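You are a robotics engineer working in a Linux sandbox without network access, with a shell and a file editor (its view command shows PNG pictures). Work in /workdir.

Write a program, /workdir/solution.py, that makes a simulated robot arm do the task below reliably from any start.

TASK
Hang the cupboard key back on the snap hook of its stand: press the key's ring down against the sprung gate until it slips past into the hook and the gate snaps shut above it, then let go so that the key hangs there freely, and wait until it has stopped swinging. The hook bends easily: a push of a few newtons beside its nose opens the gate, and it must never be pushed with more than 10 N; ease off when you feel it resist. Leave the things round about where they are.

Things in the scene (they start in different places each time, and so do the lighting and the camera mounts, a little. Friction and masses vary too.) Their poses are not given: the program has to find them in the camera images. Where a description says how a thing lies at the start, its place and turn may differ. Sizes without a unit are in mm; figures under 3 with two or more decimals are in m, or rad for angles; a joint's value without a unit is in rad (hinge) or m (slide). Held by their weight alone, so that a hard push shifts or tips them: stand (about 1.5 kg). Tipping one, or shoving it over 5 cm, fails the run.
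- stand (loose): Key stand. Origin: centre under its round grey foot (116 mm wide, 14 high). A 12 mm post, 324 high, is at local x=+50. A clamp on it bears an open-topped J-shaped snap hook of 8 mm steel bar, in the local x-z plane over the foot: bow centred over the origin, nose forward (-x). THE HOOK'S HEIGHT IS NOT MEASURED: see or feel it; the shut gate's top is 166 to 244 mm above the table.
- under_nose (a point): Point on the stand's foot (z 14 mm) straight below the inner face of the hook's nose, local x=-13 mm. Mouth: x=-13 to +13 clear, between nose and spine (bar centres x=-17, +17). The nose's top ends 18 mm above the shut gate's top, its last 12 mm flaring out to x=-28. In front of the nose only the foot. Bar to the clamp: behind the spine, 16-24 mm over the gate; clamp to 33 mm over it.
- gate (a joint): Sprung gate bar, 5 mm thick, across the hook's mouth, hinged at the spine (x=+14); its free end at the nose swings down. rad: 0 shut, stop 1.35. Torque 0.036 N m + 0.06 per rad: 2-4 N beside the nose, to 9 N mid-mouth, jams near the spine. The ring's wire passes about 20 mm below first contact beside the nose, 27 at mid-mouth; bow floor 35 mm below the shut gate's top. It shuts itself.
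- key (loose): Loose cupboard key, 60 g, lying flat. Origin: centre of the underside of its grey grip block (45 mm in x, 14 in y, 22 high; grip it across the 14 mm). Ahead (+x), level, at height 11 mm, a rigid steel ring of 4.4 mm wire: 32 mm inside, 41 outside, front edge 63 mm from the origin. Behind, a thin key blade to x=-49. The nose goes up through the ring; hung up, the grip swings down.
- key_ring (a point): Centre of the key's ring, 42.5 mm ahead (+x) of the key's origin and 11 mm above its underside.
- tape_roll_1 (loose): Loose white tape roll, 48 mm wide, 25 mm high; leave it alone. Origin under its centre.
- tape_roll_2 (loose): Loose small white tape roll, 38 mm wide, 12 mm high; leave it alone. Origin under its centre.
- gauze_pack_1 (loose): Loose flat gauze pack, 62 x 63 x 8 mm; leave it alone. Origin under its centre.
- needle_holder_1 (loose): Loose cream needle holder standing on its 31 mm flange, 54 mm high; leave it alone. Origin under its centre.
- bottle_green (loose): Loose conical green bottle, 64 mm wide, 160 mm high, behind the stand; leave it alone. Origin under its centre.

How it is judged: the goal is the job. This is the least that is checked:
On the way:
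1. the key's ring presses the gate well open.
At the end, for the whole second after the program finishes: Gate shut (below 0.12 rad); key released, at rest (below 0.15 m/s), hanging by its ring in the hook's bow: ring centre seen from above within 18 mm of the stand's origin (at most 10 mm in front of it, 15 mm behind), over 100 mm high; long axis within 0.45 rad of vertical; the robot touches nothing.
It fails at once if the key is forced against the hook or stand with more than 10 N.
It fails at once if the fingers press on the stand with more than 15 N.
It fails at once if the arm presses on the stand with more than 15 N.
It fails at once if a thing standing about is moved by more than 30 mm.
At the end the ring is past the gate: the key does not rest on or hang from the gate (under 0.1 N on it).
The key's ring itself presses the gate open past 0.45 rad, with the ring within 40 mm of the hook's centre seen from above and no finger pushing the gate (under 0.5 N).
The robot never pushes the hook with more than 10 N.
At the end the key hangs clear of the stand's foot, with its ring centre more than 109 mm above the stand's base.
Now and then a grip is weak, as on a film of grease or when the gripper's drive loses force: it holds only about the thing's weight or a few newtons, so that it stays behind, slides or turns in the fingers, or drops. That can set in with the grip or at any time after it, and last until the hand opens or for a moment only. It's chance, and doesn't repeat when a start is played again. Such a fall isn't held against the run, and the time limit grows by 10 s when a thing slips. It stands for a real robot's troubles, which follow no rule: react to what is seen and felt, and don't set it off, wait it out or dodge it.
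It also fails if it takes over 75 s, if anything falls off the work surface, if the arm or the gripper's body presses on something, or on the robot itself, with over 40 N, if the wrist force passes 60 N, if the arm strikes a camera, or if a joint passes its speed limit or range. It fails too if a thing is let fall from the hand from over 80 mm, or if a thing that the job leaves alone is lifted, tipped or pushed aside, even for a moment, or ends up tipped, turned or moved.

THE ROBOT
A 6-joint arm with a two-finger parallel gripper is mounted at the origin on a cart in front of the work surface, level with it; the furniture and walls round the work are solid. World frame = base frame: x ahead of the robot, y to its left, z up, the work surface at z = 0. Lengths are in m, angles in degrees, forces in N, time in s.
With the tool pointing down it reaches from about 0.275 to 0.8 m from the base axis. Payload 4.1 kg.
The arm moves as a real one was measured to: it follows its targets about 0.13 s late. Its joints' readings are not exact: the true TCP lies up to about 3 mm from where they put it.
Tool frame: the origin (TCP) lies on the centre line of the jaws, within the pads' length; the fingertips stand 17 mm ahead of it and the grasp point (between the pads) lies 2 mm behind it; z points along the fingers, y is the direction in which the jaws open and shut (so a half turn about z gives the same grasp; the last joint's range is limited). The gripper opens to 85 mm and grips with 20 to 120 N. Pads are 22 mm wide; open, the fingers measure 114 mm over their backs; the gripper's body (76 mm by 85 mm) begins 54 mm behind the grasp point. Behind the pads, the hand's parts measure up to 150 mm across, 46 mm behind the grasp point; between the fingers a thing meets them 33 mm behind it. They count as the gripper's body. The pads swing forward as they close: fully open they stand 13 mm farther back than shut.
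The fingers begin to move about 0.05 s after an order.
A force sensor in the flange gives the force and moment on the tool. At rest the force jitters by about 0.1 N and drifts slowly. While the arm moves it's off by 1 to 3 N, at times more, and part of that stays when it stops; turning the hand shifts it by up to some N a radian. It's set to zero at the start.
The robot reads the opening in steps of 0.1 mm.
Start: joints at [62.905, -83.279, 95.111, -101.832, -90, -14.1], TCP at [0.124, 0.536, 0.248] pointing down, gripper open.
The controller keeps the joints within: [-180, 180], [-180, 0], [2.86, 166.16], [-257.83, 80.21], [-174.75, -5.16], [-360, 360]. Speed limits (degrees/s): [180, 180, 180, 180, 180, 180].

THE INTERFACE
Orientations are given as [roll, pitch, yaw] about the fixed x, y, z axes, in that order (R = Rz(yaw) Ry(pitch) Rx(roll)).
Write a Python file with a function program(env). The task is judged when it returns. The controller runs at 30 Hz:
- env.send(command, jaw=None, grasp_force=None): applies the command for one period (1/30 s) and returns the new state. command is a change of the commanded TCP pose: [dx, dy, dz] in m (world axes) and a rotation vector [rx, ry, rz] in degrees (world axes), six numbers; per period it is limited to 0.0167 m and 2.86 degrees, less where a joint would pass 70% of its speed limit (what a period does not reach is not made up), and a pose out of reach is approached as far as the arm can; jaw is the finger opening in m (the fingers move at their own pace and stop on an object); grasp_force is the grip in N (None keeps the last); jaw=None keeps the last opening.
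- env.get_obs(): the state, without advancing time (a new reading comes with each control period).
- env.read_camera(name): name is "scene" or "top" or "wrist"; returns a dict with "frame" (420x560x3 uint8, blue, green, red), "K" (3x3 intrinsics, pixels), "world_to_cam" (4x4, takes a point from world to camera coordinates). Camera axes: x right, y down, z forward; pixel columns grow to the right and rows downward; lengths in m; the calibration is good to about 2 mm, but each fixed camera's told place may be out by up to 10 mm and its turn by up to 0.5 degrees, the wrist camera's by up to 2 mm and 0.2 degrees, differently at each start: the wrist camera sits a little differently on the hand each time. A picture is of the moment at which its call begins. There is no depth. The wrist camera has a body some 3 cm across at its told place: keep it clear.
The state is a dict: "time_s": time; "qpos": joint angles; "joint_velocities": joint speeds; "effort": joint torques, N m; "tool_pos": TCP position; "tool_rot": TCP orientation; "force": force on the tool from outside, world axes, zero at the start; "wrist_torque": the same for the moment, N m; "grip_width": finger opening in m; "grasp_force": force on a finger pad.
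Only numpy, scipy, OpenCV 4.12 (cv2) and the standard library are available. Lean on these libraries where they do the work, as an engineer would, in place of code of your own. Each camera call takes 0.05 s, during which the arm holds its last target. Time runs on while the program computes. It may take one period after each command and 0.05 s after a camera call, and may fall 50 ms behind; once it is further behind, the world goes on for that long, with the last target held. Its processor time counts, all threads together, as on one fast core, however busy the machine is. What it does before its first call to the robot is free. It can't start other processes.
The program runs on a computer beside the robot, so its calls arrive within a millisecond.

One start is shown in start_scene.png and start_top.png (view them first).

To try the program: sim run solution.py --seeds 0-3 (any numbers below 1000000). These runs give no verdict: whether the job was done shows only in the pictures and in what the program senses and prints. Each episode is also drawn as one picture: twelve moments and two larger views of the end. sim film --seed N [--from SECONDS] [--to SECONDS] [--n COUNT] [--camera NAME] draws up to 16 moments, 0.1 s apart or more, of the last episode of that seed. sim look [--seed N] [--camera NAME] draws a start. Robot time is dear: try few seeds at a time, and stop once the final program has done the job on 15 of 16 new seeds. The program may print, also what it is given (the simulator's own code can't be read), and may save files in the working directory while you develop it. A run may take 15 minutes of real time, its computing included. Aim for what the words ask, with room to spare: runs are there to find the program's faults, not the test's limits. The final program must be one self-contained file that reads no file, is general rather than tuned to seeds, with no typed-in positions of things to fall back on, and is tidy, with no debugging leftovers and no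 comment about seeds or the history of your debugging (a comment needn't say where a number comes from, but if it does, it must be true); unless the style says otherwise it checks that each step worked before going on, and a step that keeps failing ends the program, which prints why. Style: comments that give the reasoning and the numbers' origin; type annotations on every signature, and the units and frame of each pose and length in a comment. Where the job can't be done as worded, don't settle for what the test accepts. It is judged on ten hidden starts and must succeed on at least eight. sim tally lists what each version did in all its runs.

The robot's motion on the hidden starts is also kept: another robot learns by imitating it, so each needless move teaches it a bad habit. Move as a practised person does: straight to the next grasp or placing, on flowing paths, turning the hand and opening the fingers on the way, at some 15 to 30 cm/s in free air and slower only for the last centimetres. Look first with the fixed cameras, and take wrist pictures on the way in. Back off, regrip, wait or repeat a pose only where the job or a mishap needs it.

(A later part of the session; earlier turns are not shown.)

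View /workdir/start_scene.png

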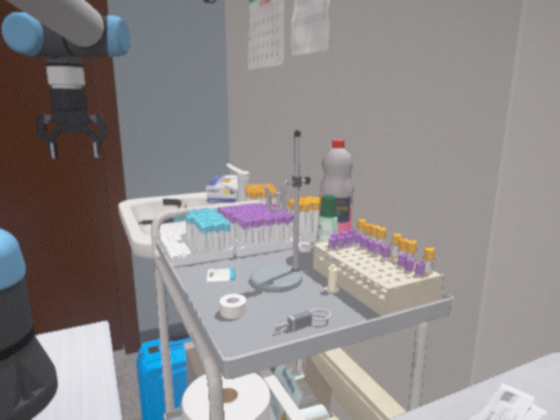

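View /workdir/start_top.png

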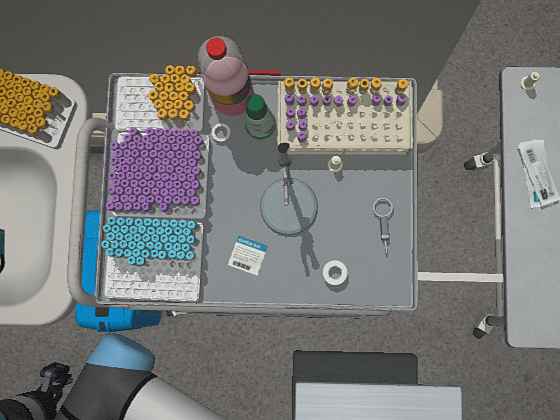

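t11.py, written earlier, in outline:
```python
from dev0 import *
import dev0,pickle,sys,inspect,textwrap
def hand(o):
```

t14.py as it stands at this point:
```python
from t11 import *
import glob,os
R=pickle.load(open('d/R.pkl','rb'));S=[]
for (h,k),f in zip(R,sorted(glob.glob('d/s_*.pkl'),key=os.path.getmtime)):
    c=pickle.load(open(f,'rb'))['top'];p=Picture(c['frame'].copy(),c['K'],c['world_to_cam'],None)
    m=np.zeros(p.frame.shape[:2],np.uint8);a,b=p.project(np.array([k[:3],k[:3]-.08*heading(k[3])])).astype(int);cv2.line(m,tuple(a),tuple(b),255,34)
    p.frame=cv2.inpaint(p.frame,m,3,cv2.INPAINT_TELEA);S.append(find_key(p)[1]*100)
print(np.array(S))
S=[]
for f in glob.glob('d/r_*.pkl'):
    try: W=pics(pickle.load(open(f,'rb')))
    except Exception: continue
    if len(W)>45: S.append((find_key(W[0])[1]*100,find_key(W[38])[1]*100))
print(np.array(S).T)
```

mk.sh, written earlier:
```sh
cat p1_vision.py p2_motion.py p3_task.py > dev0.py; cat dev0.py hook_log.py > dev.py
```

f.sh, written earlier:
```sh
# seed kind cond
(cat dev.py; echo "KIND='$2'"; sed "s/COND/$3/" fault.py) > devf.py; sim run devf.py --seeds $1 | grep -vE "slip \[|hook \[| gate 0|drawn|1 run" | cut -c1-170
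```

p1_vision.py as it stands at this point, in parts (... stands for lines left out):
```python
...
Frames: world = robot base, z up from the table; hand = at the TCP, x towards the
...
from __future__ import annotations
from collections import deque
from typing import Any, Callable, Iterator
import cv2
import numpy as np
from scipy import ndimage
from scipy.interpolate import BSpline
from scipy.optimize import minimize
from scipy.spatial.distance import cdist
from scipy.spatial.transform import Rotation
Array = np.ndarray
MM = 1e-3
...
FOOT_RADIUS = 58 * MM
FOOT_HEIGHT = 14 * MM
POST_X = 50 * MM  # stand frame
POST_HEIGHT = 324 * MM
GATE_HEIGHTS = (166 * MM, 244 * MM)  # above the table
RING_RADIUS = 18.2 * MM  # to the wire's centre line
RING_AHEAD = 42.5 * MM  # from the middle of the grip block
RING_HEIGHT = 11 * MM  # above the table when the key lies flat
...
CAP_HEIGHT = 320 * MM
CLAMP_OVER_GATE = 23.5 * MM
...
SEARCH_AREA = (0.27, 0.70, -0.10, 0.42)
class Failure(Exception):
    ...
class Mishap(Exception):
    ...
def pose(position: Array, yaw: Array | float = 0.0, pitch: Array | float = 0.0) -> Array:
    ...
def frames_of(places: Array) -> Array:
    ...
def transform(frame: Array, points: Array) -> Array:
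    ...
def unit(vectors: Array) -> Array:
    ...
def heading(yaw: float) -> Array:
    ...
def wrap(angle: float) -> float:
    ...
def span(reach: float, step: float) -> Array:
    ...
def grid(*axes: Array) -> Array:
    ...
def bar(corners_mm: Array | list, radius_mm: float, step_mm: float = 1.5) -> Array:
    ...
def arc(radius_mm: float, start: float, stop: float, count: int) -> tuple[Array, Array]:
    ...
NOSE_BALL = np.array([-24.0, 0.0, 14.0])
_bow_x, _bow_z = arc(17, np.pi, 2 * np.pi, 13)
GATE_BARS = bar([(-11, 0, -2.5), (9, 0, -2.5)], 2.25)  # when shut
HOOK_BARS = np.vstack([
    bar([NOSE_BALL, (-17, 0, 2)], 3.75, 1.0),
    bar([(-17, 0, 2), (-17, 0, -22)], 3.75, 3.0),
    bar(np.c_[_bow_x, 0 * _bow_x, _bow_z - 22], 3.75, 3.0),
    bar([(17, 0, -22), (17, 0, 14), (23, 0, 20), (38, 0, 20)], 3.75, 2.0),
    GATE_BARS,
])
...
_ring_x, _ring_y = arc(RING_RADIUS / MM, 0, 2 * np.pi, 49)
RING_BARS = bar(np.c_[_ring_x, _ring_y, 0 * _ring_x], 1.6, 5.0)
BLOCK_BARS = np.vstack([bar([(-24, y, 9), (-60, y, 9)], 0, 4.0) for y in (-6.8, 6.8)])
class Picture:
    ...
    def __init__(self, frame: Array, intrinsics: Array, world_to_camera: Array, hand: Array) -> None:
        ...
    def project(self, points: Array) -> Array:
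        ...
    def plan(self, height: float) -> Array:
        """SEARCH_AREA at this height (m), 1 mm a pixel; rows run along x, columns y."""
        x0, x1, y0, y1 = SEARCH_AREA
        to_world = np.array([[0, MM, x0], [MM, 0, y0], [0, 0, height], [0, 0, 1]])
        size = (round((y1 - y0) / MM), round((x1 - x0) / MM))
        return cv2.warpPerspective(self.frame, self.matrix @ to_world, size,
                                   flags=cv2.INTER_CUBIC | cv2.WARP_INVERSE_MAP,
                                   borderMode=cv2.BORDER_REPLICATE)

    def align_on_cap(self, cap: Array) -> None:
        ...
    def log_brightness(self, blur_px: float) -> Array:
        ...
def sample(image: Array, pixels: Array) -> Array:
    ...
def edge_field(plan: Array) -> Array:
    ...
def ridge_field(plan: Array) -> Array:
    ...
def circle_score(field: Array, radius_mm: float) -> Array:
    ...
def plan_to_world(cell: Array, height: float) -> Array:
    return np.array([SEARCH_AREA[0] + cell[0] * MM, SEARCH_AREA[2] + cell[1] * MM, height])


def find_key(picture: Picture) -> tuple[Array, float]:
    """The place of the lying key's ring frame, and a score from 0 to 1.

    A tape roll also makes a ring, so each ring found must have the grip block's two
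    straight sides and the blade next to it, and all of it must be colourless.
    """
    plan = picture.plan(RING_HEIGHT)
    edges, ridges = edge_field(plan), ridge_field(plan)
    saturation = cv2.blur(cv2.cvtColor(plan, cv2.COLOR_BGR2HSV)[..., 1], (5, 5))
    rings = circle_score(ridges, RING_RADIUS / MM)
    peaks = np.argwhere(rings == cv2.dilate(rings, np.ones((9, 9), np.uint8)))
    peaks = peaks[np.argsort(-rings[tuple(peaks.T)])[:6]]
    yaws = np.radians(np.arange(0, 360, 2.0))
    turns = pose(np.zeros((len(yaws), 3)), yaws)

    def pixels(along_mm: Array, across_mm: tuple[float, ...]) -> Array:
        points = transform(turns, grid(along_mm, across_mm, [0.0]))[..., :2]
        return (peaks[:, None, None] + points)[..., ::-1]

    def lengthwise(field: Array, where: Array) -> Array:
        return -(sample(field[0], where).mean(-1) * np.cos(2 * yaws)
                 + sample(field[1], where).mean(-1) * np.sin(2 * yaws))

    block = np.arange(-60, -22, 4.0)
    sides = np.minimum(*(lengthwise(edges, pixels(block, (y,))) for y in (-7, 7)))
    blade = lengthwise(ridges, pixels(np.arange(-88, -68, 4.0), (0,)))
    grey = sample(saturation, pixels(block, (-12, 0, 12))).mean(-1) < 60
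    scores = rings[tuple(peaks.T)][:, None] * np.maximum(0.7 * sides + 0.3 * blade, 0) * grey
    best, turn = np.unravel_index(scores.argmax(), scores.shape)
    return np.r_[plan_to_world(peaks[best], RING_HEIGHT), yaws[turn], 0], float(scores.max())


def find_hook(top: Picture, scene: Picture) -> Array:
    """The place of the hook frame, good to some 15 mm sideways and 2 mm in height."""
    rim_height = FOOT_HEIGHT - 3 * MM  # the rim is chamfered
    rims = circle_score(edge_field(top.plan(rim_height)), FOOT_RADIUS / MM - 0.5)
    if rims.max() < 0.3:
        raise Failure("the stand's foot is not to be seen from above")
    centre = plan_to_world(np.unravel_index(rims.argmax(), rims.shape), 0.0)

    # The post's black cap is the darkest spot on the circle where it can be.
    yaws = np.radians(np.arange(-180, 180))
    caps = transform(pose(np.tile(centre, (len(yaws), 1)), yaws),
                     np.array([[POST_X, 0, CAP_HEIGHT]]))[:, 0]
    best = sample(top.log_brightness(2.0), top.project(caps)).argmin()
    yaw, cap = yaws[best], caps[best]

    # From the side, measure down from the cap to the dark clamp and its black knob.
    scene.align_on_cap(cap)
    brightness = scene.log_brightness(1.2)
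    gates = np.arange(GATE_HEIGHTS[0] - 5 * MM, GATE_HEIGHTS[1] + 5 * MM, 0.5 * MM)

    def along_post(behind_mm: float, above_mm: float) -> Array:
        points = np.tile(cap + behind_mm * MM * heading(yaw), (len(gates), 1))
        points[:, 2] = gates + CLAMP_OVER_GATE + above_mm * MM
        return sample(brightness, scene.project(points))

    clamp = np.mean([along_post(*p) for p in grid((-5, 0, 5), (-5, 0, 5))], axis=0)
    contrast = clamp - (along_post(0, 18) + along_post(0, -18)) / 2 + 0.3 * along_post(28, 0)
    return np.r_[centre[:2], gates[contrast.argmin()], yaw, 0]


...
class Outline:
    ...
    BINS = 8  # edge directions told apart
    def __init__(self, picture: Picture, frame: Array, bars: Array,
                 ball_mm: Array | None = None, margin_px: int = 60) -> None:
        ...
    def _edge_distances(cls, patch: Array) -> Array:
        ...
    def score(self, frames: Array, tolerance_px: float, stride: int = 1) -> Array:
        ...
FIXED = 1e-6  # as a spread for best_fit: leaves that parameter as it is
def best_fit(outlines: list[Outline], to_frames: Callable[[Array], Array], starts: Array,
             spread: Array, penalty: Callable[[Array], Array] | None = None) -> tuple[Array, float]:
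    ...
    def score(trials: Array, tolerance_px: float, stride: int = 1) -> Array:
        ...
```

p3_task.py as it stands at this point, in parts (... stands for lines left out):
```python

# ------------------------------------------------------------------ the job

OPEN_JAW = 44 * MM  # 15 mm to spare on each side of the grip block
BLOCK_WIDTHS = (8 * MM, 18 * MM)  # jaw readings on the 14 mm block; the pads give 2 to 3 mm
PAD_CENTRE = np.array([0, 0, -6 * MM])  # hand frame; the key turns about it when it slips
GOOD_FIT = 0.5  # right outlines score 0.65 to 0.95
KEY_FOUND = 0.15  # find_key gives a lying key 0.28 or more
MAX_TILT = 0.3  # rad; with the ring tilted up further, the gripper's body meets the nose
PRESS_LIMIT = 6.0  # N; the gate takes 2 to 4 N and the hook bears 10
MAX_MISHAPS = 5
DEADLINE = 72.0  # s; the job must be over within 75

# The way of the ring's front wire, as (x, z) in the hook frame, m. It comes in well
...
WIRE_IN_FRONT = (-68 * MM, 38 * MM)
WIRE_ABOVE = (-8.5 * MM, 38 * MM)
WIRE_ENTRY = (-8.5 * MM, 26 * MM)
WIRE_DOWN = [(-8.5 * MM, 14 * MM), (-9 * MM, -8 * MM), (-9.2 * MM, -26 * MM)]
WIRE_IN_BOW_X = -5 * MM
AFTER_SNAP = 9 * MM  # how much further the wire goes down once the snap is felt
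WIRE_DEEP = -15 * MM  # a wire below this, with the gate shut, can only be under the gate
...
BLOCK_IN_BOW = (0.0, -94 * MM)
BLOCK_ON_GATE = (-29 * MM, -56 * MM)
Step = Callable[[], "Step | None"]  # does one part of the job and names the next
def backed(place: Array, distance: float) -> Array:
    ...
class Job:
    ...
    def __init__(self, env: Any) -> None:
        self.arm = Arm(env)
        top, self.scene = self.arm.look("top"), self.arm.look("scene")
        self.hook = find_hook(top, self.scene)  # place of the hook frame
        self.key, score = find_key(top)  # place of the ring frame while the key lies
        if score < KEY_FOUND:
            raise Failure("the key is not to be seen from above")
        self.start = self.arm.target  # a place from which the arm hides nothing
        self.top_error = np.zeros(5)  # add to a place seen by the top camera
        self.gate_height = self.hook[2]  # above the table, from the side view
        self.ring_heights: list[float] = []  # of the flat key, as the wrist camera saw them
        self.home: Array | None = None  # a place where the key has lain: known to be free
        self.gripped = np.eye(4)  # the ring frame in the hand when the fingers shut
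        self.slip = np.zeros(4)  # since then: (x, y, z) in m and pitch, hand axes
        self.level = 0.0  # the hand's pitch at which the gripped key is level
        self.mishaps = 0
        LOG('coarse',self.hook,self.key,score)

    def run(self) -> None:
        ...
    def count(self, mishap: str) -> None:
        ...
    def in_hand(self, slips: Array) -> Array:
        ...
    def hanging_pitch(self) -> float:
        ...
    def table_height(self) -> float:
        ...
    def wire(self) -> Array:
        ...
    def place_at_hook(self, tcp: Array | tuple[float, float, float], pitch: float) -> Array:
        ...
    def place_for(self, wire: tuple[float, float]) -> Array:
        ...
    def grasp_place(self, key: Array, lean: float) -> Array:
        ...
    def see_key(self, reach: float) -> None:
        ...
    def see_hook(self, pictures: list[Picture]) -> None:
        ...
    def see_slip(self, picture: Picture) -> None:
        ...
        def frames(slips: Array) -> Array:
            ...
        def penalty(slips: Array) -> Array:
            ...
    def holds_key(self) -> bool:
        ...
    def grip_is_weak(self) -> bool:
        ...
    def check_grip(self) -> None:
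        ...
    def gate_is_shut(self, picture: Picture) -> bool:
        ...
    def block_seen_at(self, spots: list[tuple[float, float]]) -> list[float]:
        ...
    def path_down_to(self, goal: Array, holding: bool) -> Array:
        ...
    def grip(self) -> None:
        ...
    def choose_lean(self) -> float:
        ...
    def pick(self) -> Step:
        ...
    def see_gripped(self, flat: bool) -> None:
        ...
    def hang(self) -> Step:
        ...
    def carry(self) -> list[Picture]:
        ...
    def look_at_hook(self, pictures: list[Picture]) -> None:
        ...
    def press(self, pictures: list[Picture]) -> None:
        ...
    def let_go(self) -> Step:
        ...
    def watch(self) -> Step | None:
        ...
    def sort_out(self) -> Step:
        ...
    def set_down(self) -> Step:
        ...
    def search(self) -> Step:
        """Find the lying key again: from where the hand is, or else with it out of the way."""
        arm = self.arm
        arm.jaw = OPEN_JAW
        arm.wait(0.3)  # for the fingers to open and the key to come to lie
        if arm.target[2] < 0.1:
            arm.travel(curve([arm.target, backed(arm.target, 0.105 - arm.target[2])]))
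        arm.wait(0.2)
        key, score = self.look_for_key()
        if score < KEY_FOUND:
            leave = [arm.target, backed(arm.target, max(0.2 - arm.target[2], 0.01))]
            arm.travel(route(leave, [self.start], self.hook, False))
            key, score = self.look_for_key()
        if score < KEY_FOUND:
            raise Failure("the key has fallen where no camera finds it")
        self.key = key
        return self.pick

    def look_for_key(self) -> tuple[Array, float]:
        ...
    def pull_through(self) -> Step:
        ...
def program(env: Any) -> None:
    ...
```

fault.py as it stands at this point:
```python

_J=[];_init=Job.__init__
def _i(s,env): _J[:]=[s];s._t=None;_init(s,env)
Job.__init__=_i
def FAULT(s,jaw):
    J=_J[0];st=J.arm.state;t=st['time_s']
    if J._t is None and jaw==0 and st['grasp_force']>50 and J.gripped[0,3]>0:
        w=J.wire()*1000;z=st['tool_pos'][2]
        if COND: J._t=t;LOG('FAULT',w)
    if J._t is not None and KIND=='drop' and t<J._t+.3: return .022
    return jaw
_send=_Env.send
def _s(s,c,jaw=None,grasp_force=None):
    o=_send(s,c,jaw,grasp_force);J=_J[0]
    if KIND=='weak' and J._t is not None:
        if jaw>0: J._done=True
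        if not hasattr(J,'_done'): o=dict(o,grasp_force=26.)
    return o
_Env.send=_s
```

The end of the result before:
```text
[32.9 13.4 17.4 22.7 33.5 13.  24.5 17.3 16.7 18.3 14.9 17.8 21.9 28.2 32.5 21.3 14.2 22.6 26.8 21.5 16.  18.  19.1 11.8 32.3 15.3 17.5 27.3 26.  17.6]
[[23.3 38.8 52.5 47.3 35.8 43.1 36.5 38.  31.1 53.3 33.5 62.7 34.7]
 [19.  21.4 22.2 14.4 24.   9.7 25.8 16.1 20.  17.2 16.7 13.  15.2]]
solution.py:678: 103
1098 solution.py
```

```bash
cd /workdir; cat > t14.py <<'E'
from t11 import *
import glob,os
R=pickle.load(open('d/R.pkl','rb'));S=[];ims=[]
def crop(p,k,s):
    c=p.project(k[:3]-.03*heading(k[3]));sc=2.2*2e-3/(np.linalg.norm(p.eye-k[:3])/ (730 if p.eye[2]>1 else 333))
    M=np.array([[1/sc*1.,0,c[0]-100/sc],[0,1/sc,c[1]-100/sc]]) if p.eye[2]>1 else None
    z=2.2 if p.eye[2]>1 else np.linalg.norm(p.eye-k[:3])/333/.0009
    M=np.array([[1/z,0,c[0]-100/z],[0,1/z,c[1]-100/z]])
    im=cv2.warpAffine(p.frame,M,(200,200),flags=cv2.INTER_CUBIC|cv2.WARP_INVERSE_MAP)
    for P in(k[:3],k[:3]-.06*heading(k[3])):cv2.circle(im,tuple(((p.project(P)-c)*z+100).astype(int)),2,(0,0,255),-1)
    cv2.putText(im,'%.2f'%s,(3,15),0,.5,(0,255,255),1);ims.append(im)
T=[]
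for (h,k),f in zip(R,sorted(glob.glob('d/s_*.pkl'),key=os.path.getmtime)):
    c=pickle.load(open(f,'rb'))['top'];p=Picture(c['frame'].copy(),c['K'],c['world_to_cam'],None)
    kk,s=find_key(p);T.append(s*100 if np.linalg.norm(kk[:2]-k[:2])<.004 and abs(wrap(kk[3]-k[3]))<.2 else -1)
    m=np.zeros(p.frame.shape[:2],np.uint8);a,b=p.project(np.array([k[:3],k[:3]-.08*heading(k[3])])).astype(int);cv2.line(m,tuple(a),tuple(b),255,34)
    p.frame=cv2.inpaint(p.frame,m,3,cv2.INPAINT_TELEA);kk,s=find_key(p);S.append(s*100);crop(p,kk,s)
print(np.array(T));print(np.array(S))
S=[]
for f in sorted(glob.glob('d/r_*.pkl')):
    try: W=pics(pickle.load(open(f,'rb')))
    except Exception: continue
    if len(W)>45:
        r=[find_key(W[i]) for i in(0,38)];S.append([x[1]*100 for x in r]);crop(W[0],*r[0]);crop(W[38],*r[1])
print(np.array(S).T)
while len(ims)%10:ims.append(ims[0]*0)
cv2.imwrite('a.png',np.vstack([np.hstack(ims[i:i+10]) for i in range(0,len(ims),10)]))
E
python3 t14.py
```

View /workdir/a.png

```text
[56.4 66.2 42.2 28.1 40.8 44.  44.4 46.3 48.5 43.1 64.2 39.4 47.  34.1 43.7 59.8 42.2 29.  44.  47.7 30.9 46.6 50.2 52.1 42.8 29.2 30.5 42.7 35.4 41.4]
[32.9 13.4 17.4 22.7 33.5 13.  24.5 17.3 16.7 18.3 14.9 17.8 21.9 28.2 32.5 21.3 14.2 22.6 26.8 21.5 16.  18.  19.1 11.8 32.3 15.3 17.5 27.3 26.  17.6]
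[[34.7 43.1 23.3 52.5 38.  36.5 38.8 33.5 35.8 31.1 47.3 53.3 62.7]
 [15.2  9.7 19.  22.2 16.1 25.8 21.4 16.7 24.  20.  14.4 17.2 13. ]]
```

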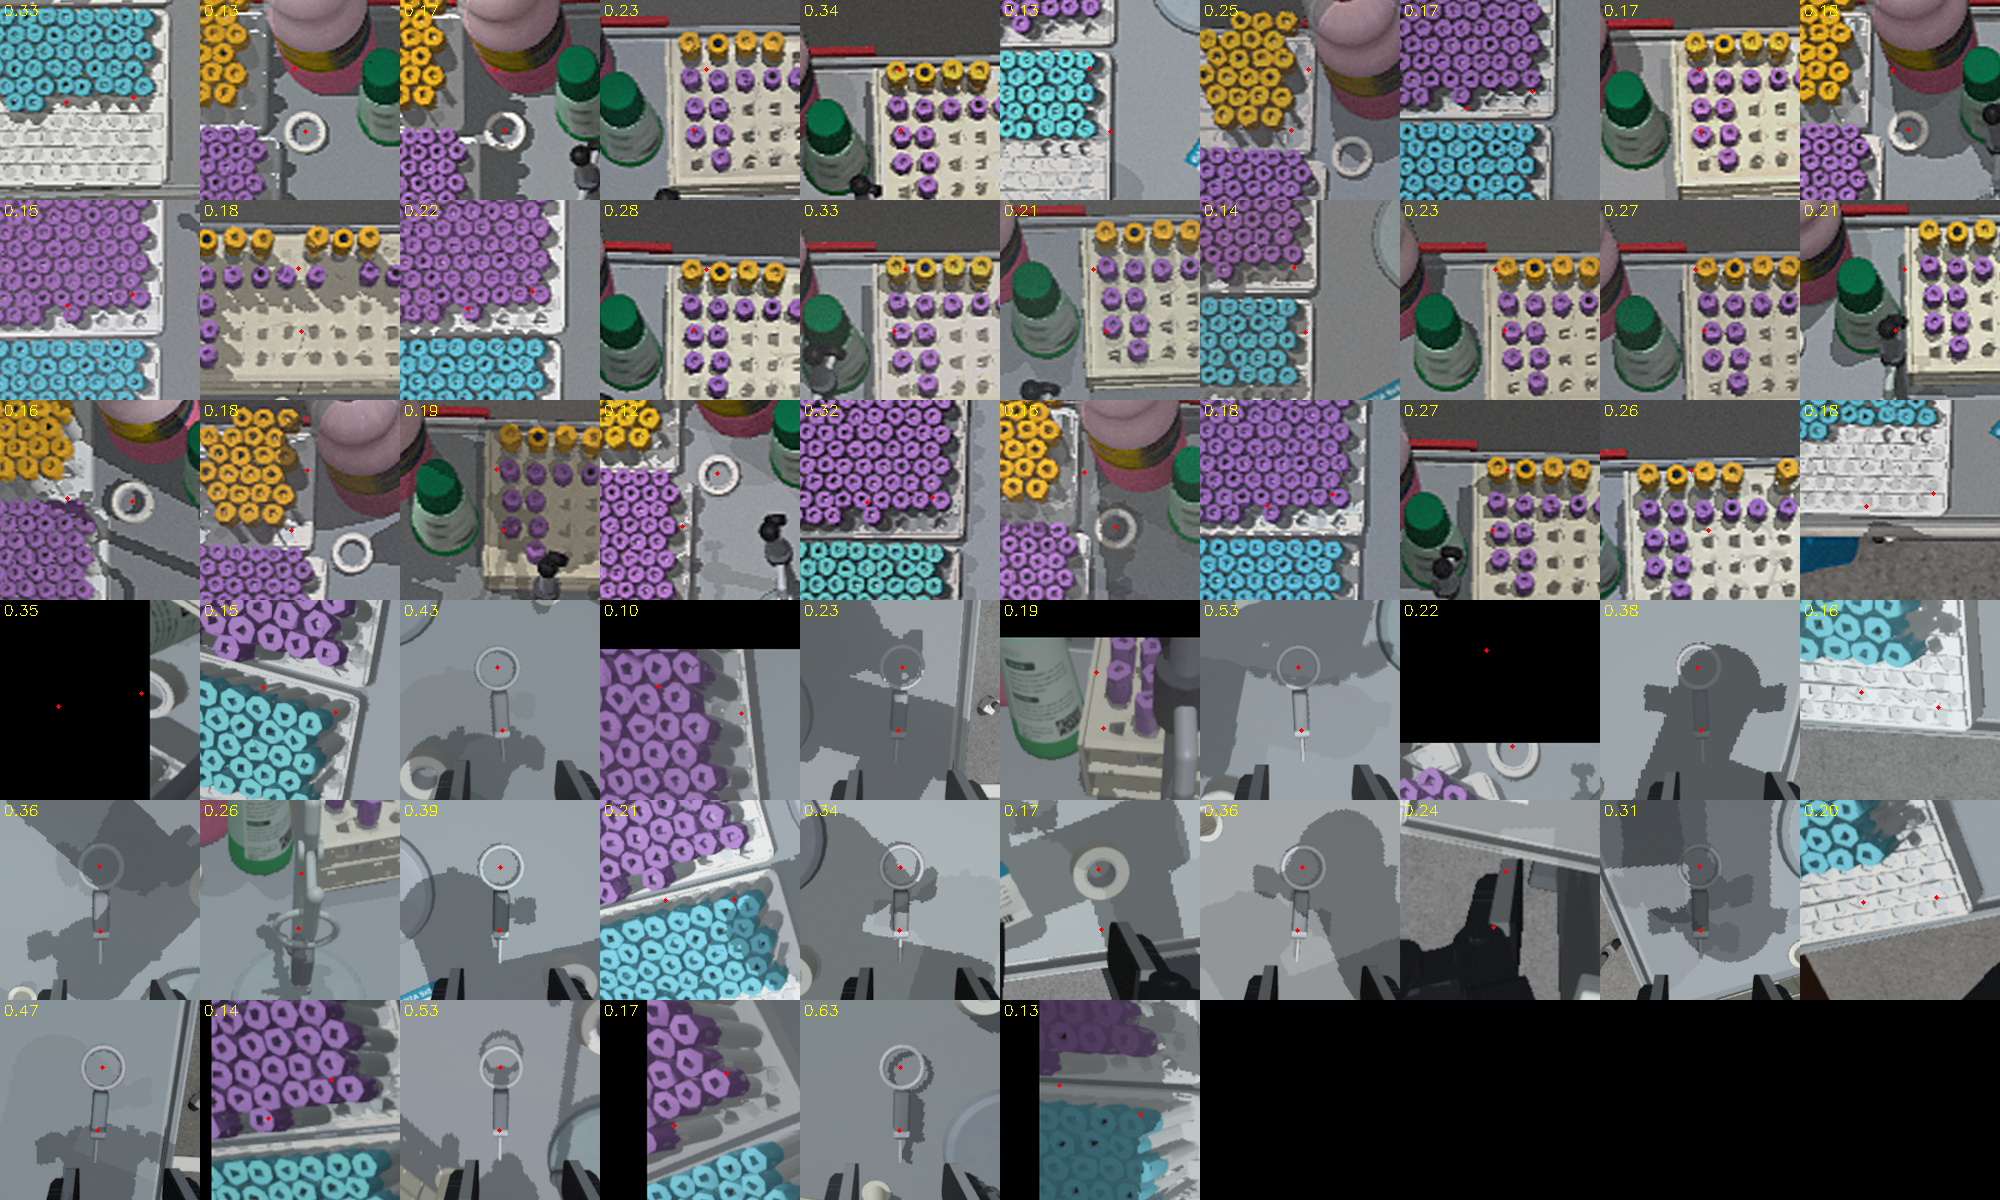

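```bash
cd /workdir; python3 - <<'E'
s=open('p1_vision.py').read()
def rep(a,b):
    global s
    assert a in s,a
    s=s.replace(a,b)
def between(a,b,new):
    global s
    i=s.index(a);j=s.index(b,i);s=s[:i]+new+s[j:]
rep("borderMode=cv2.BORDER_REPLICATE)","borderValue=(255, 0, 0))")
rep('''"""SEARCH_AREA at this height (m), 1 mm a pixel; rows run along x, columns y."""''','''"""SEARCH_AREA at this height (m), 1 mm a pixel; rows run along x, columns y.

        What the camera does not see is blue, a colour that nothing looked for has.
        """''')
between("    A tape roll also makes a ring","def find_hook",'''    Tape rolls and tube racks also make rings of a sort. So the ring must be whole, it
    must have the block's straight sides and the blade next to it, and all must be grey.
    """
    plan = picture.plan(RING_HEIGHT)
    edges, ridges = edge_field(plan), ridge_field(plan)
    coloured = (cv2.cvtColor(plan, cv2.COLOR_BGR2HSV)[..., 1] > 80).astype(np.float32)
    coloured[[0, -1]] = coloured[:, [0, -1]] = 1  # and so is all beyond the plan's border
    rings = circle_score(ridges, RING_RADIUS / MM) * (cv2.blur(coloured, (35, 35)) < 0.1)
    peaks = np.argwhere(rings == cv2.dilate(rings, np.ones((9, 9), np.uint8)))
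    peaks = peaks[np.argsort(-rings[tuple(peaks.T)])[:6]]
    yaws = np.radians(np.arange(0, 360, 2.0))
    turns = pose(np.zeros((len(yaws), 3)), yaws)

    def pixels(along_mm: Array, across_mm: tuple[float, ...]) -> Array:
        """Per peak and yaw, the plan's pixels at these points of the ring frame."""
        points = transform(turns, grid(along_mm, across_mm, [0.0]))[..., :2]
        return (peaks[:, None, None] + points)[..., ::-1]

    def lengthwise(field: Array, where: Array) -> Array:
        return -(sample(field[0], where).mean(-1) * np.cos(2 * yaws)
                 + sample(field[1], where).mean(-1) * np.sin(2 * yaws))

    # A ring is as good as its worst half; its wire runs across each radius.
    wire = -lengthwise(ridges, pixels(np.array([RING_RADIUS / MM]), (0,)))
    whole = ndimage.uniform_filter1d(wire, len(yaws) // 2, mode="wrap").min(1, keepdims=True)
    block = np.arange(-60, -22, 4.0)
    sides = np.minimum(*(lengthwise(edges, pixels(block, (y,))) for y in (-7, 7)))
    blade = lengthwise(ridges, pixels(np.arange(-88, -68, 4.0), (0,)))
    grey = sample(coloured, pixels(np.arange(-88, -22, 4.0), (-6, 0, 6))).mean(-1) < 0.1
    scores = whole.clip(0) * (0.7 * sides + 0.3 * blade).clip(0) * grey
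    best, turn = np.unravel_index(scores.argmax(), scores.shape)
    return np.r_[plan_to_world(peaks[best], RING_HEIGHT), yaws[turn], 0], float(scores.max())


''')
open('p1_vision.py','w').write(s)
E
sh mk.sh; python3 t14.py
```

View /workdir/a.png

```text
[61.2 70.7 43.6 30.8 45.  48.  47.4 49.9 51.1 48.4 69.1 42.3 50.4 38.1 48.1 66.  45.5 32.4 48.7 51.6 33.6 50.8 53.5 57.1 46.1 31.4 33.9 45.2 36.7 44. ]
[14.1 12.   7.9 10.3  6.4  6.4 15.2  9.2  8.9 10.4  6.6  7.8 13.7  6.1 10.  12.2  7.8  9.8 12.4  9.2 10.3  9.   4.3  6.   8.9 14.7 11.5  8.7  6.   7.2]
[[35.4 47.7 21.6 55.4 38.6 37.8 42.1 36.1 38.4 30.2 52.4 58.  66.9]
 [ 9.   6.2 12.1  6.7  9.4 13.4  8.2 14.9  8.5  6.3  3.9  6.5 11.4]]
```

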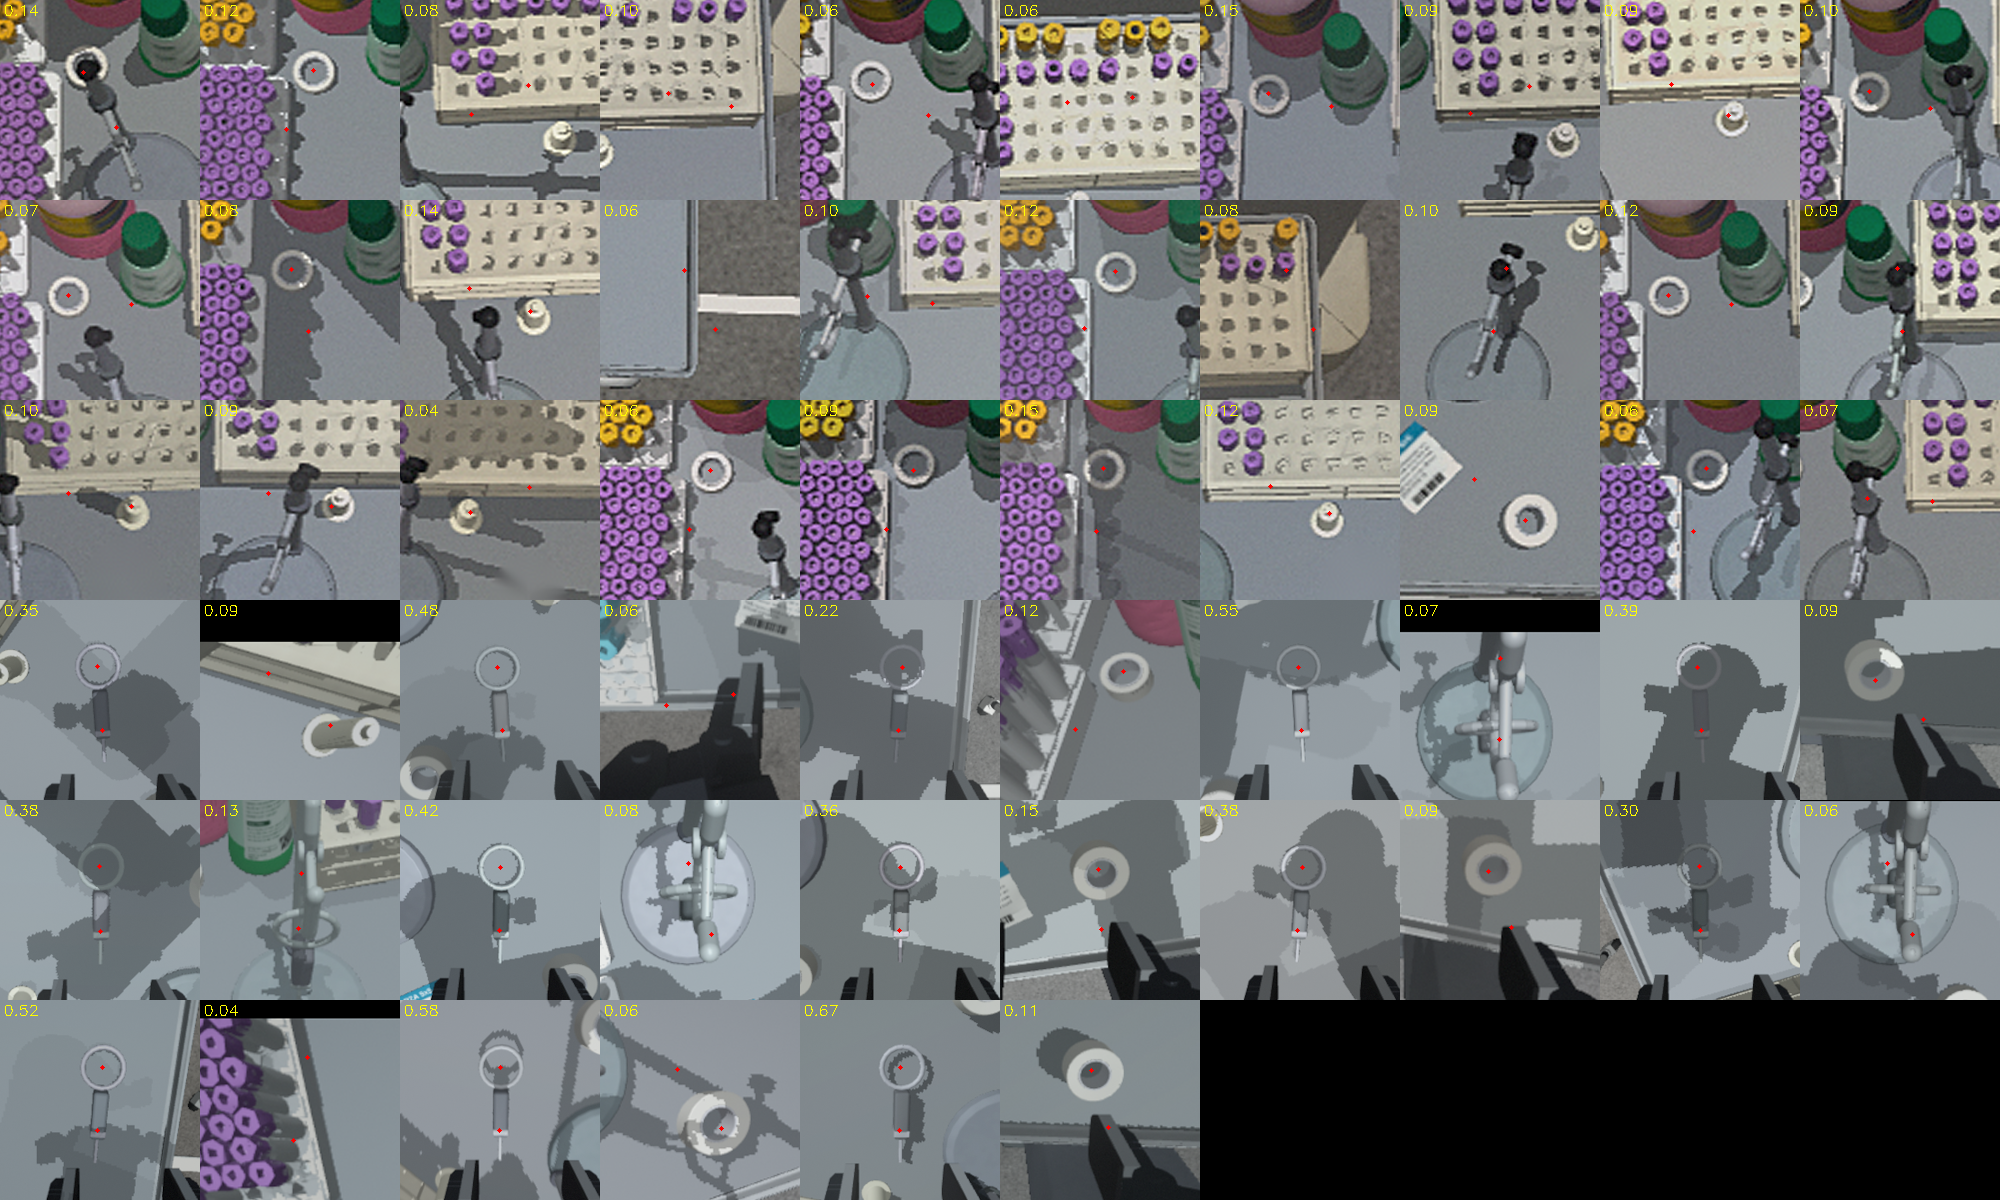

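```bash
cd /workdir; rm d/r_*; python3 - <<'E'
s=open('p3_task.py').read()
s=s.replace("KEY_FOUND = 0.15  # find_key gives a lying key 0.28 or more","KEY_FOUND = 0.17  # find_key gave the key 0.2 to 0.7 in trial pictures, other things up to 0.15")
s=s.replace('''        if score < KEY_FOUND:
            raise Failure("the key is not to be seen''','''        if score < KEY_FOUND / 2:  # nothing hides it yet, so the best find will do
            raise Failure("the key is not to be seen''')
open('p3_task.py','w').write(s)
s=open('fault.py').read()
s=s.replace("    o=_send(s,c,jaw,grasp_force);J=_J[0]\n","""    J=_J[0]
    if KIND=='loose' and J._t is not None:
        if jaw>0: J._done=True
        if not hasattr(J,'_done'): return dict(_send(s,c,.0137,20.),grasp_force=99.)
    o=_send(s,c,jaw,grasp_force)
""")
open('fault.py','w').write(s)
E
sh mk.sh; sh f.sh 16 loose 'w[2]<20 and abs(w[0])<15 and abs(w[1])<5';  sh f.sh 17 drop 'w[0]>-55 and abs(w[1])<15 and w[2]>20'; sh f.sh 18 drop 'z>0.11'; sh f.sh 19 weak 'z>0.1'
```

```text
seed 16: stopped at 4.12 s: the program stopped with an error, or used up its computing time (4.12 s, 0.1 s of it while the program computed)
  peaks (forces smoothed over 0.04 s; joint_speed as a share of its limit): {'wrist_N': 7.61, 'joint_speed': 0.29}
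  printed:
    Traceback (most recent call last):
      File "/workdir/devf.py", line 1140, in program
        try: _program(e)
             ~~~~~~~~^^^
      File "/workdir/devf.py", line 1119, in program
        Job(env).run()
        ~~~~~~~~~~~~^^
      File "/workdir/devf.py", line 673, in run
        step = step()
      File "/workdir/devf.py", line 891, in pick
        self.see_gripped(flat)
        ~~~~~~~~~~~~~~~~^^^^^^
      File "/workdir/devf.py", line 912, in see_gripped
        LOG('gripped',centre,score,arm.state['grip_width'],arm.state['grasp_force'])
                                   ^^^
    NameError: name 'arm' is not defined. Did you mean: 'self.arm'?
    0.10 coarse [ 0.521   0.206   0.2135 -0.1047  0.    ] [0.442 0.094 0.011 1.885 0.   ] 0.5306766021276941
    0.10 step pick
    0.10 room [0.0958 0.0898 0.0975 0.0798 0.1005 0.1082 0.1205 0.1355 0.1409]
    2.85 key [0.4462 0.1026 0.012  1.8443 0.    ] 0.9089899053203732
    3.13 key [0.4462 0.1025 0.0112 1.8417 0.    ] 0.9278853185532946
    tag 4b52e
seed 17: stopped at 4.29 s: the program stopped with an error, or used up its computing time (4.29 s, 0.11 s of it while the program computed)
  peaks (forces smoothed over 0.04 s; joint_speed as a share of its limit): {'wrist_N': 7.22, 'joint_speed': 0.24}
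  printed:
    Traceback (most recent call last):
      File "/workdir/devf.py", line 1140, in program
        try: _program(e)
             ~~~~~~~~^^^
      File "/workdir/devf.py", line 1119, in program
        Job(env).run()
        ~~~~~~~~~~~~^^
      File "/workdir/devf.py", line 673, in run
        step = step()
      File "/workdir/devf.py", line 891, in pick
        self.see_gripped(flat)
        ~~~~~~~~~~~~~~~~^^^^^^
      File "/workdir/devf.py", line 912, in see_gripped
        LOG('gripped',centre,score,arm.state['grip_width'],arm.state['grasp_force'])
                                   ^^^
    NameError: name 'arm' is not defined. Did you mean: 'self.arm'?
    0.10 coarse [ 0.502   0.245   0.229  -0.0698  0.    ] [0.487  0.045  0.011  1.0123 0.    ] 0.4522334071576413
    0.10 step pick
    0.15 room [0.1258 0.1199 0.1329 0.1147 0.1405 0.155  0.1516 0.1419 0.1358]
    2.99 key [0.4964 0.0418 0.0114 1.0256 0.    ] 0.9292812339348185
    3.31 key [ 0.4962  0.0419  0.0132  1.0207 -0.    ] 0.9094018032066434
    tag 781e7
seed 18: stopped at 4.40 s: the program stopped with an error, or used up its computing time (4.4 s, 0.12 s of it while the program computed)
  peaks (forces smoothed over 0.04 s; joint_speed as a share of its limit): {'wrist_N': 7.86, 'joint_speed': 0.35}
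  printed:
    Traceback (most recent call last):
      File "/workdir/devf.py", line 1140, in program
        try: _program(e)
             ~~~~~~~~^^^
      File "/workdir/devf.py", line 1119, in program
        Job(env).run()
        ~~~~~~~~~~~~^^
      File "/workdir/devf.py", line 673, in run
        step = step()
      File "/workdir/devf.py", line 891, in pick
        self.see_gripped(flat)
        ~~~~~~~~~~~~~~~~^^^^^^
      File "/workdir/devf.py", line 912, in see_gripped
        LOG('gripped',centre,score,arm.state['grip_width'],arm.state['grasp_force'])
                                   ^^^
    NameError: name 'arm' is not defined. Did you mean: 'self.arm'?
    0.15 coarse [ 0.446   0.187   0.2405 -0.3665  0.    ] [0.526  0.033  0.011  5.5152 0.    ] 0.3152024602628043
    0.15 step pick
    0.15 room [ 0.0437  0.054   0.0318  0.0562  0.0222  0.0148 -0.0036 -0.0088  0.0055]
    3.13 key [ 0.5232  0.0267  0.0143 -0.6949 -0.    ] 0.9376091450523228
    3.42 key [ 0.5233  0.0266  0.014  -0.6902  0.    ] 0.9402346625859425
    tag d3916
seed 19: stopped at 4.36 s: the program stopped with an error, or used up its computing time (4.36 s, 0.11 s of it while the program computed)
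  peaks (forces smoothed over 0.04 s; joint_speed as a share of its limit): {'wrist_N': 7.32, 'joint_speed': 0.32}
  printed:
    Traceback (most recent call last):
      File "/workdir/devf.py", line 1140, in program
        try: _program(e)
             ~~~~~~~~^^^
      File "/workdir/devf.py", line 1119, in program
        Job(env).run()
        ~~~~~~~~~~~~^^
      File "/workdir/devf.py", line 673, in run
        step = step()
      File "/workdir/devf.py", line 891, in pick
        self.see_gripped(flat)
        ~~~~~~~~~~~~~~~~^^^^^^
      File "/workdir/devf.py", line 912, in see_gripped
        LOG('gripped',centre,score,arm.state['grip_width'],arm.state['grasp_force'])
                                   ^^^
    NameError: name 'arm' is not defined. Did you mean: 'self.arm'?
    0.10 coarse [ 0.45    0.197   0.1885 -0.3665  0.    ] [0.493  0.035  0.011  4.3982 0.    ] 0.4762275573201633
    0.10 step pick
    0.15 room [ 0.0395  0.056   0.0231  0.0657  0.0086 -0.0167 -0.0458 -0.0258 -0.0336]
    3.09 key [ 0.4863  0.0247  0.0092 -1.9439  0.    ] 0.8986833769566127
    3.38 key [ 0.486   0.0249  0.0086 -1.9483  0.    ] 0.9088674302253718
    tag 48f7e
```

```bash
cd /workdir; sed -i "s/LOG('gripped',centre,score,.*/LOG('gripped',centre,score)/" p3_task.py; sh mk.sh; sh f.sh 16 loose 'w[2]<20 and abs(w[0])<15 and abs(w[1])<5' | tee o.txt; grep -q Traceback o.txt || { sh f.sh 17 drop 'w[0]>-55 and abs(w[1])<15 and w[2]>20'; sh f.sh 18 drop 'z>0.11'; sh f.sh 19 weak 'z>0.1'; }
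```

```text
seed 16: ran (20.83 s, 0.18 s of it while the program computed)
  peaks (forces smoothed over 0.04 s; joint_speed as a share of its limit): {'wrist_N': 7.63, 'joint_speed': 0.54}
  printed:
    0.10 coarse [ 0.521   0.206   0.2135 -0.1047  0.    ] [0.442 0.094 0.011 1.885 0.   ] 0.5306766021276941
    0.10 step pick
    0.10 room [0.0958 0.0898 0.0975 0.0798 0.1005 0.1082 0.1205 0.1355 0.1409]
    2.86 key [0.4462 0.1027 0.0122 1.8434 0.    ] 0.9124487841498764
    3.14 key [0.4462 0.1025 0.0114 1.8411 0.    ] 0.9287753097367745
    4.12 gripped [ 0.0432  0.0004 -0.0106] 0.8934855492409185
    4.12 step hang
    7.23 FAULT [-8.4495 -0.0022 18.9896]
    8.82 snap [ -9.2942   0.0495 -20.4257] 0.993949649738111
    9.10 pressed [ -5.977   -0.0189 -28.1782] True
    9.10 step let_go
    10.13 step watch
    19.53 block 1.0 0.4
    The key hangs still in the hook's bow.
    peak f 4.8 peak my 1.11 at z -19.6
    tag 4b52e
seed 17: ran (26.29 s, 0.41 s of it while the program computed)
  peaks (forces smoothed over 0.04 s; joint_speed as a share of its limit): {'wrist_N': 7.22, 'joint_speed': 0.56}
  printed:
    0.15 coarse [ 0.502   0.245   0.229  -0.0698  0.    ] [0.487  0.045  0.011  1.0123 0.    ] 0.4522334071576413
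    0.15 step pick
    0.15 room [0.1258 0.1199 0.1329 0.1147 0.1405 0.155  0.1516 0.1419 0.1358]
    3.00 key [ 0.4964  0.0417  0.0111  1.0254 -0.    ] 0.931514532744805
    3.32 key [0.4962 0.0418 0.0129 1.0199 0.    ] 0.9044544604668034
    4.30 gripped [ 0.0429  0.0005 -0.0104] 0.8874761004018172
    4.30 step hang
    6.17 FAULT [-54.9965  -7.3659  34.2531]
    At 6.4 s: the key is not between the fingers.
    6.36 step sort_out
    6.36 step search
    6.96 search [0.436  0.295  0.011  1.0123 0.    ] 0.4943852056091133 [0.621 0.028 0.011 5.236 0.   ] 0.07513362842370291
    6.96 step pick
    6.96 room [0.0279 0.0239 0.036  0.0246 0.0459 0.0639 0.071  0.076  0.0857]
    8.43 key [0.4334 0.2956 0.011  1.0837 0.0008] 0.9019468984135139
    8.72 key [0.4333 0.2958 0.0119 1.0878 0.0002] 0.8834363862753634
    9.70 gripped [ 0.0432  0.0005 -0.0104] 0.9016194463302616
    9.70 step hang
    13.89 snap [ -9.3838   0.0533 -20.4636] 0.8205809486776072
    14.18 pressed [ -5.9264  -0.088  -28.2353] True
    14.18 step let_go
    15.21 step watch
    24.91 block 1.0 0.0
    The key hangs still in the hook's bow.
    peak f 4.2 peak my 0.83 at z -19.5
    tag 781e7
seed 18: ran (30.66 s, 0.64 s of it while the program computed)
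  peaks (forces smoothed over 0.04 s; joint_speed as a share of its limit): {'wrist_N': 48.7, 'joint_speed': 0.35}
  printed:
    0.10 coarse [ 0.446   0.187   0.2405 -0.3665  0.    ] [0.526  0.033  0.011  5.5152 0.    ] 0.3152024602628043
    0.10 step pick
    0.10 room [ 0.0437  0.054   0.0318  0.0562  0.0222  0.0148 -0.0036 -0.0088  0.0055]
    3.12 key [ 0.5231  0.0267  0.0136 -0.6882 -0.    ] 0.9458792739419091
    3.41 key [ 0.5232  0.0266  0.014  -0.6892  0.    ] 0.9471315138686569
    4.39 gripped [ 0.0426 -0.0001 -0.0085] 0.8500768065737143
    4.39 step hang
    5.16 FAULT [ 100.1768 -118.7925 -138.8775]
    At 5.3 s: the key is not between the fingers.
    5.29 step sort_out
    5.29 step search
    5.89 search [0.42   0.07   0.011  5.1313 0.    ] 0.39768757735445165 [0.541 0.173 0.011 5.969 0.   ] 0.0830077366562778
    5.89 step pick
    5.89 room [0.0175 0.0283 0.0088 0.0306 0.0036 0.0011 0.0094 0.0253 0.022 ]
    6.33 key [ 0.4206  0.0699  0.0146 -1.1667  0.0007] 0.9170139643484603
    6.98 key [ 0.4203  0.0698  0.0138 -1.1548  0.0002] 0.9462691584948754
    8.03 gripped [ 0.0429 -0.0001 -0.0225] 0.8480160145905608
    8.03 step hang
    At 8.6 s: the key is not between the fingers.
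    8.60 step sort_out
    8.60 step search
    9.20 search [0.391  0.085  0.011  5.1313 0.    ] 0.3898224315702564 [0.541 0.172 0.011 5.969 0.   ] 0.0893224834703609
    9.20 step pick
    9.20 room [0.0248 0.0305 0.0219 0.0376 0.0215 0.0255 0.0392 0.0373 0.0352]
    9.33 key [ 0.3912  0.0844  0.0127 -1.1495 -0.0001] 0.9164215927192174
    9.72 key [ 0.3911  0.0842  0.0138 -1.153   0.0042] 0.9210531336152934
    10.80 gripped [ 0.0429  0.0007 -0.0226] 0.8552144657900499
    10.80 step hang
    At 11.1 s: the key is not between the fingers.
    11.10 step sort_out
    11.10 step search
    12.27 search [0.391  0.085  0.011  5.1313 0.    ] 0.4565653802628398 [0.549  0.169  0.011  6.0737 0.    ] 0.10754968479351364
    12.27 step pick
    12.27 room [0.0248 0.0305 0.0219 0.0376 0.0215 0.0255 0.0392 0.0373 0.0352]
    12.41 key [ 0.391   0.0847  0.0132 -1.1414  0.0014] 0.9197250709978684
    12.49 key [ 0.391   0.0847  0.0134 -1.1437  0.002 ] 0.9208678176983341
    13.78 gripped [ 0.0426 -0.0001 -0.0225] 0.8426516992993972
    13.78 step hang
    18.02 snap [ -9.1844   0.0617 -18.5646] 0.9563368123956344
    18.38 pressed [ -5.6988   0.0149 -26.7967] True
    18.38 step let_go
    19.41 step watch
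    29.26 block 1.0 0.0
    The key hangs still in the hook's bow.
    peak f 4.6 peak my 0.89 at z -17.6
    tag d3916
seed 19: ran (27.07 s, 0.47 s of it while the program computed)
  peaks (forces smoothed over 0.04 s; joint_speed as a share of its limit): {'wrist_N': 7.27, 'joint_speed': 0.35}
  printed:
    0.15 coarse [ 0.45    0.197   0.1885 -0.3665  0.    ] [0.493  0.035  0.011  4.3982 0.    ] 0.4762275573201633
    0.15 step pick
    0.15 room [ 0.0395  0.056   0.0231  0.0657  0.0086 -0.0167 -0.0458 -0.0258 -0.0336]
    3.11 key [ 0.4863  0.0247  0.0093 -1.9442 -0.    ] 0.8999987280892306
    3.39 key [ 0.486   0.0249  0.0085 -1.9474  0.    ] 0.9062176676093529
    4.38 gripped [ 0.0422  0.0008 -0.0134] 0.9101266605607365
    4.38 step hang
    5.09 FAULT [  79.8471 -151.9496  -98.2045]
    At 5.4 s: the grip has gone weak.
    5.36 step sort_out
    5.36 step set_down
    7.60 step search
    8.90 search [0.487  0.024  0.011  4.3284 0.    ] 0.3585448200048375 [0.646  0.334  0.011  1.3963 0.    ] 0.10523386523865588
    8.90 step pick
    8.90 room [ 0.0409  0.057   0.025   0.0674  0.0111 -0.0167 -0.043  -0.0256 -0.0399]
    9.04 key [ 0.4869  0.0249  0.0078 -1.936   0.0027] 0.8951811097638159
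    9.43 key [ 0.4868  0.0249  0.0081 -1.9418  0.0042] 0.9125473644128703
    10.47 gripped [ 0.0425  0.0008 -0.0134] 0.9154702407920943
    10.47 step hang
    14.83 snap [ -9.2903   0.0006 -16.4381] 1.0371353977259357
    15.28 pressed [ -5.2257  -0.0351 -24.9518] True
    15.28 step let_go
    16.32 step watch
    25.72 block 1.0 0.022222222222222223
    The key hangs still in the hook's bow.
    peak f 4.5 peak my 0.96 at z -15.7
    tag 48f7e
```

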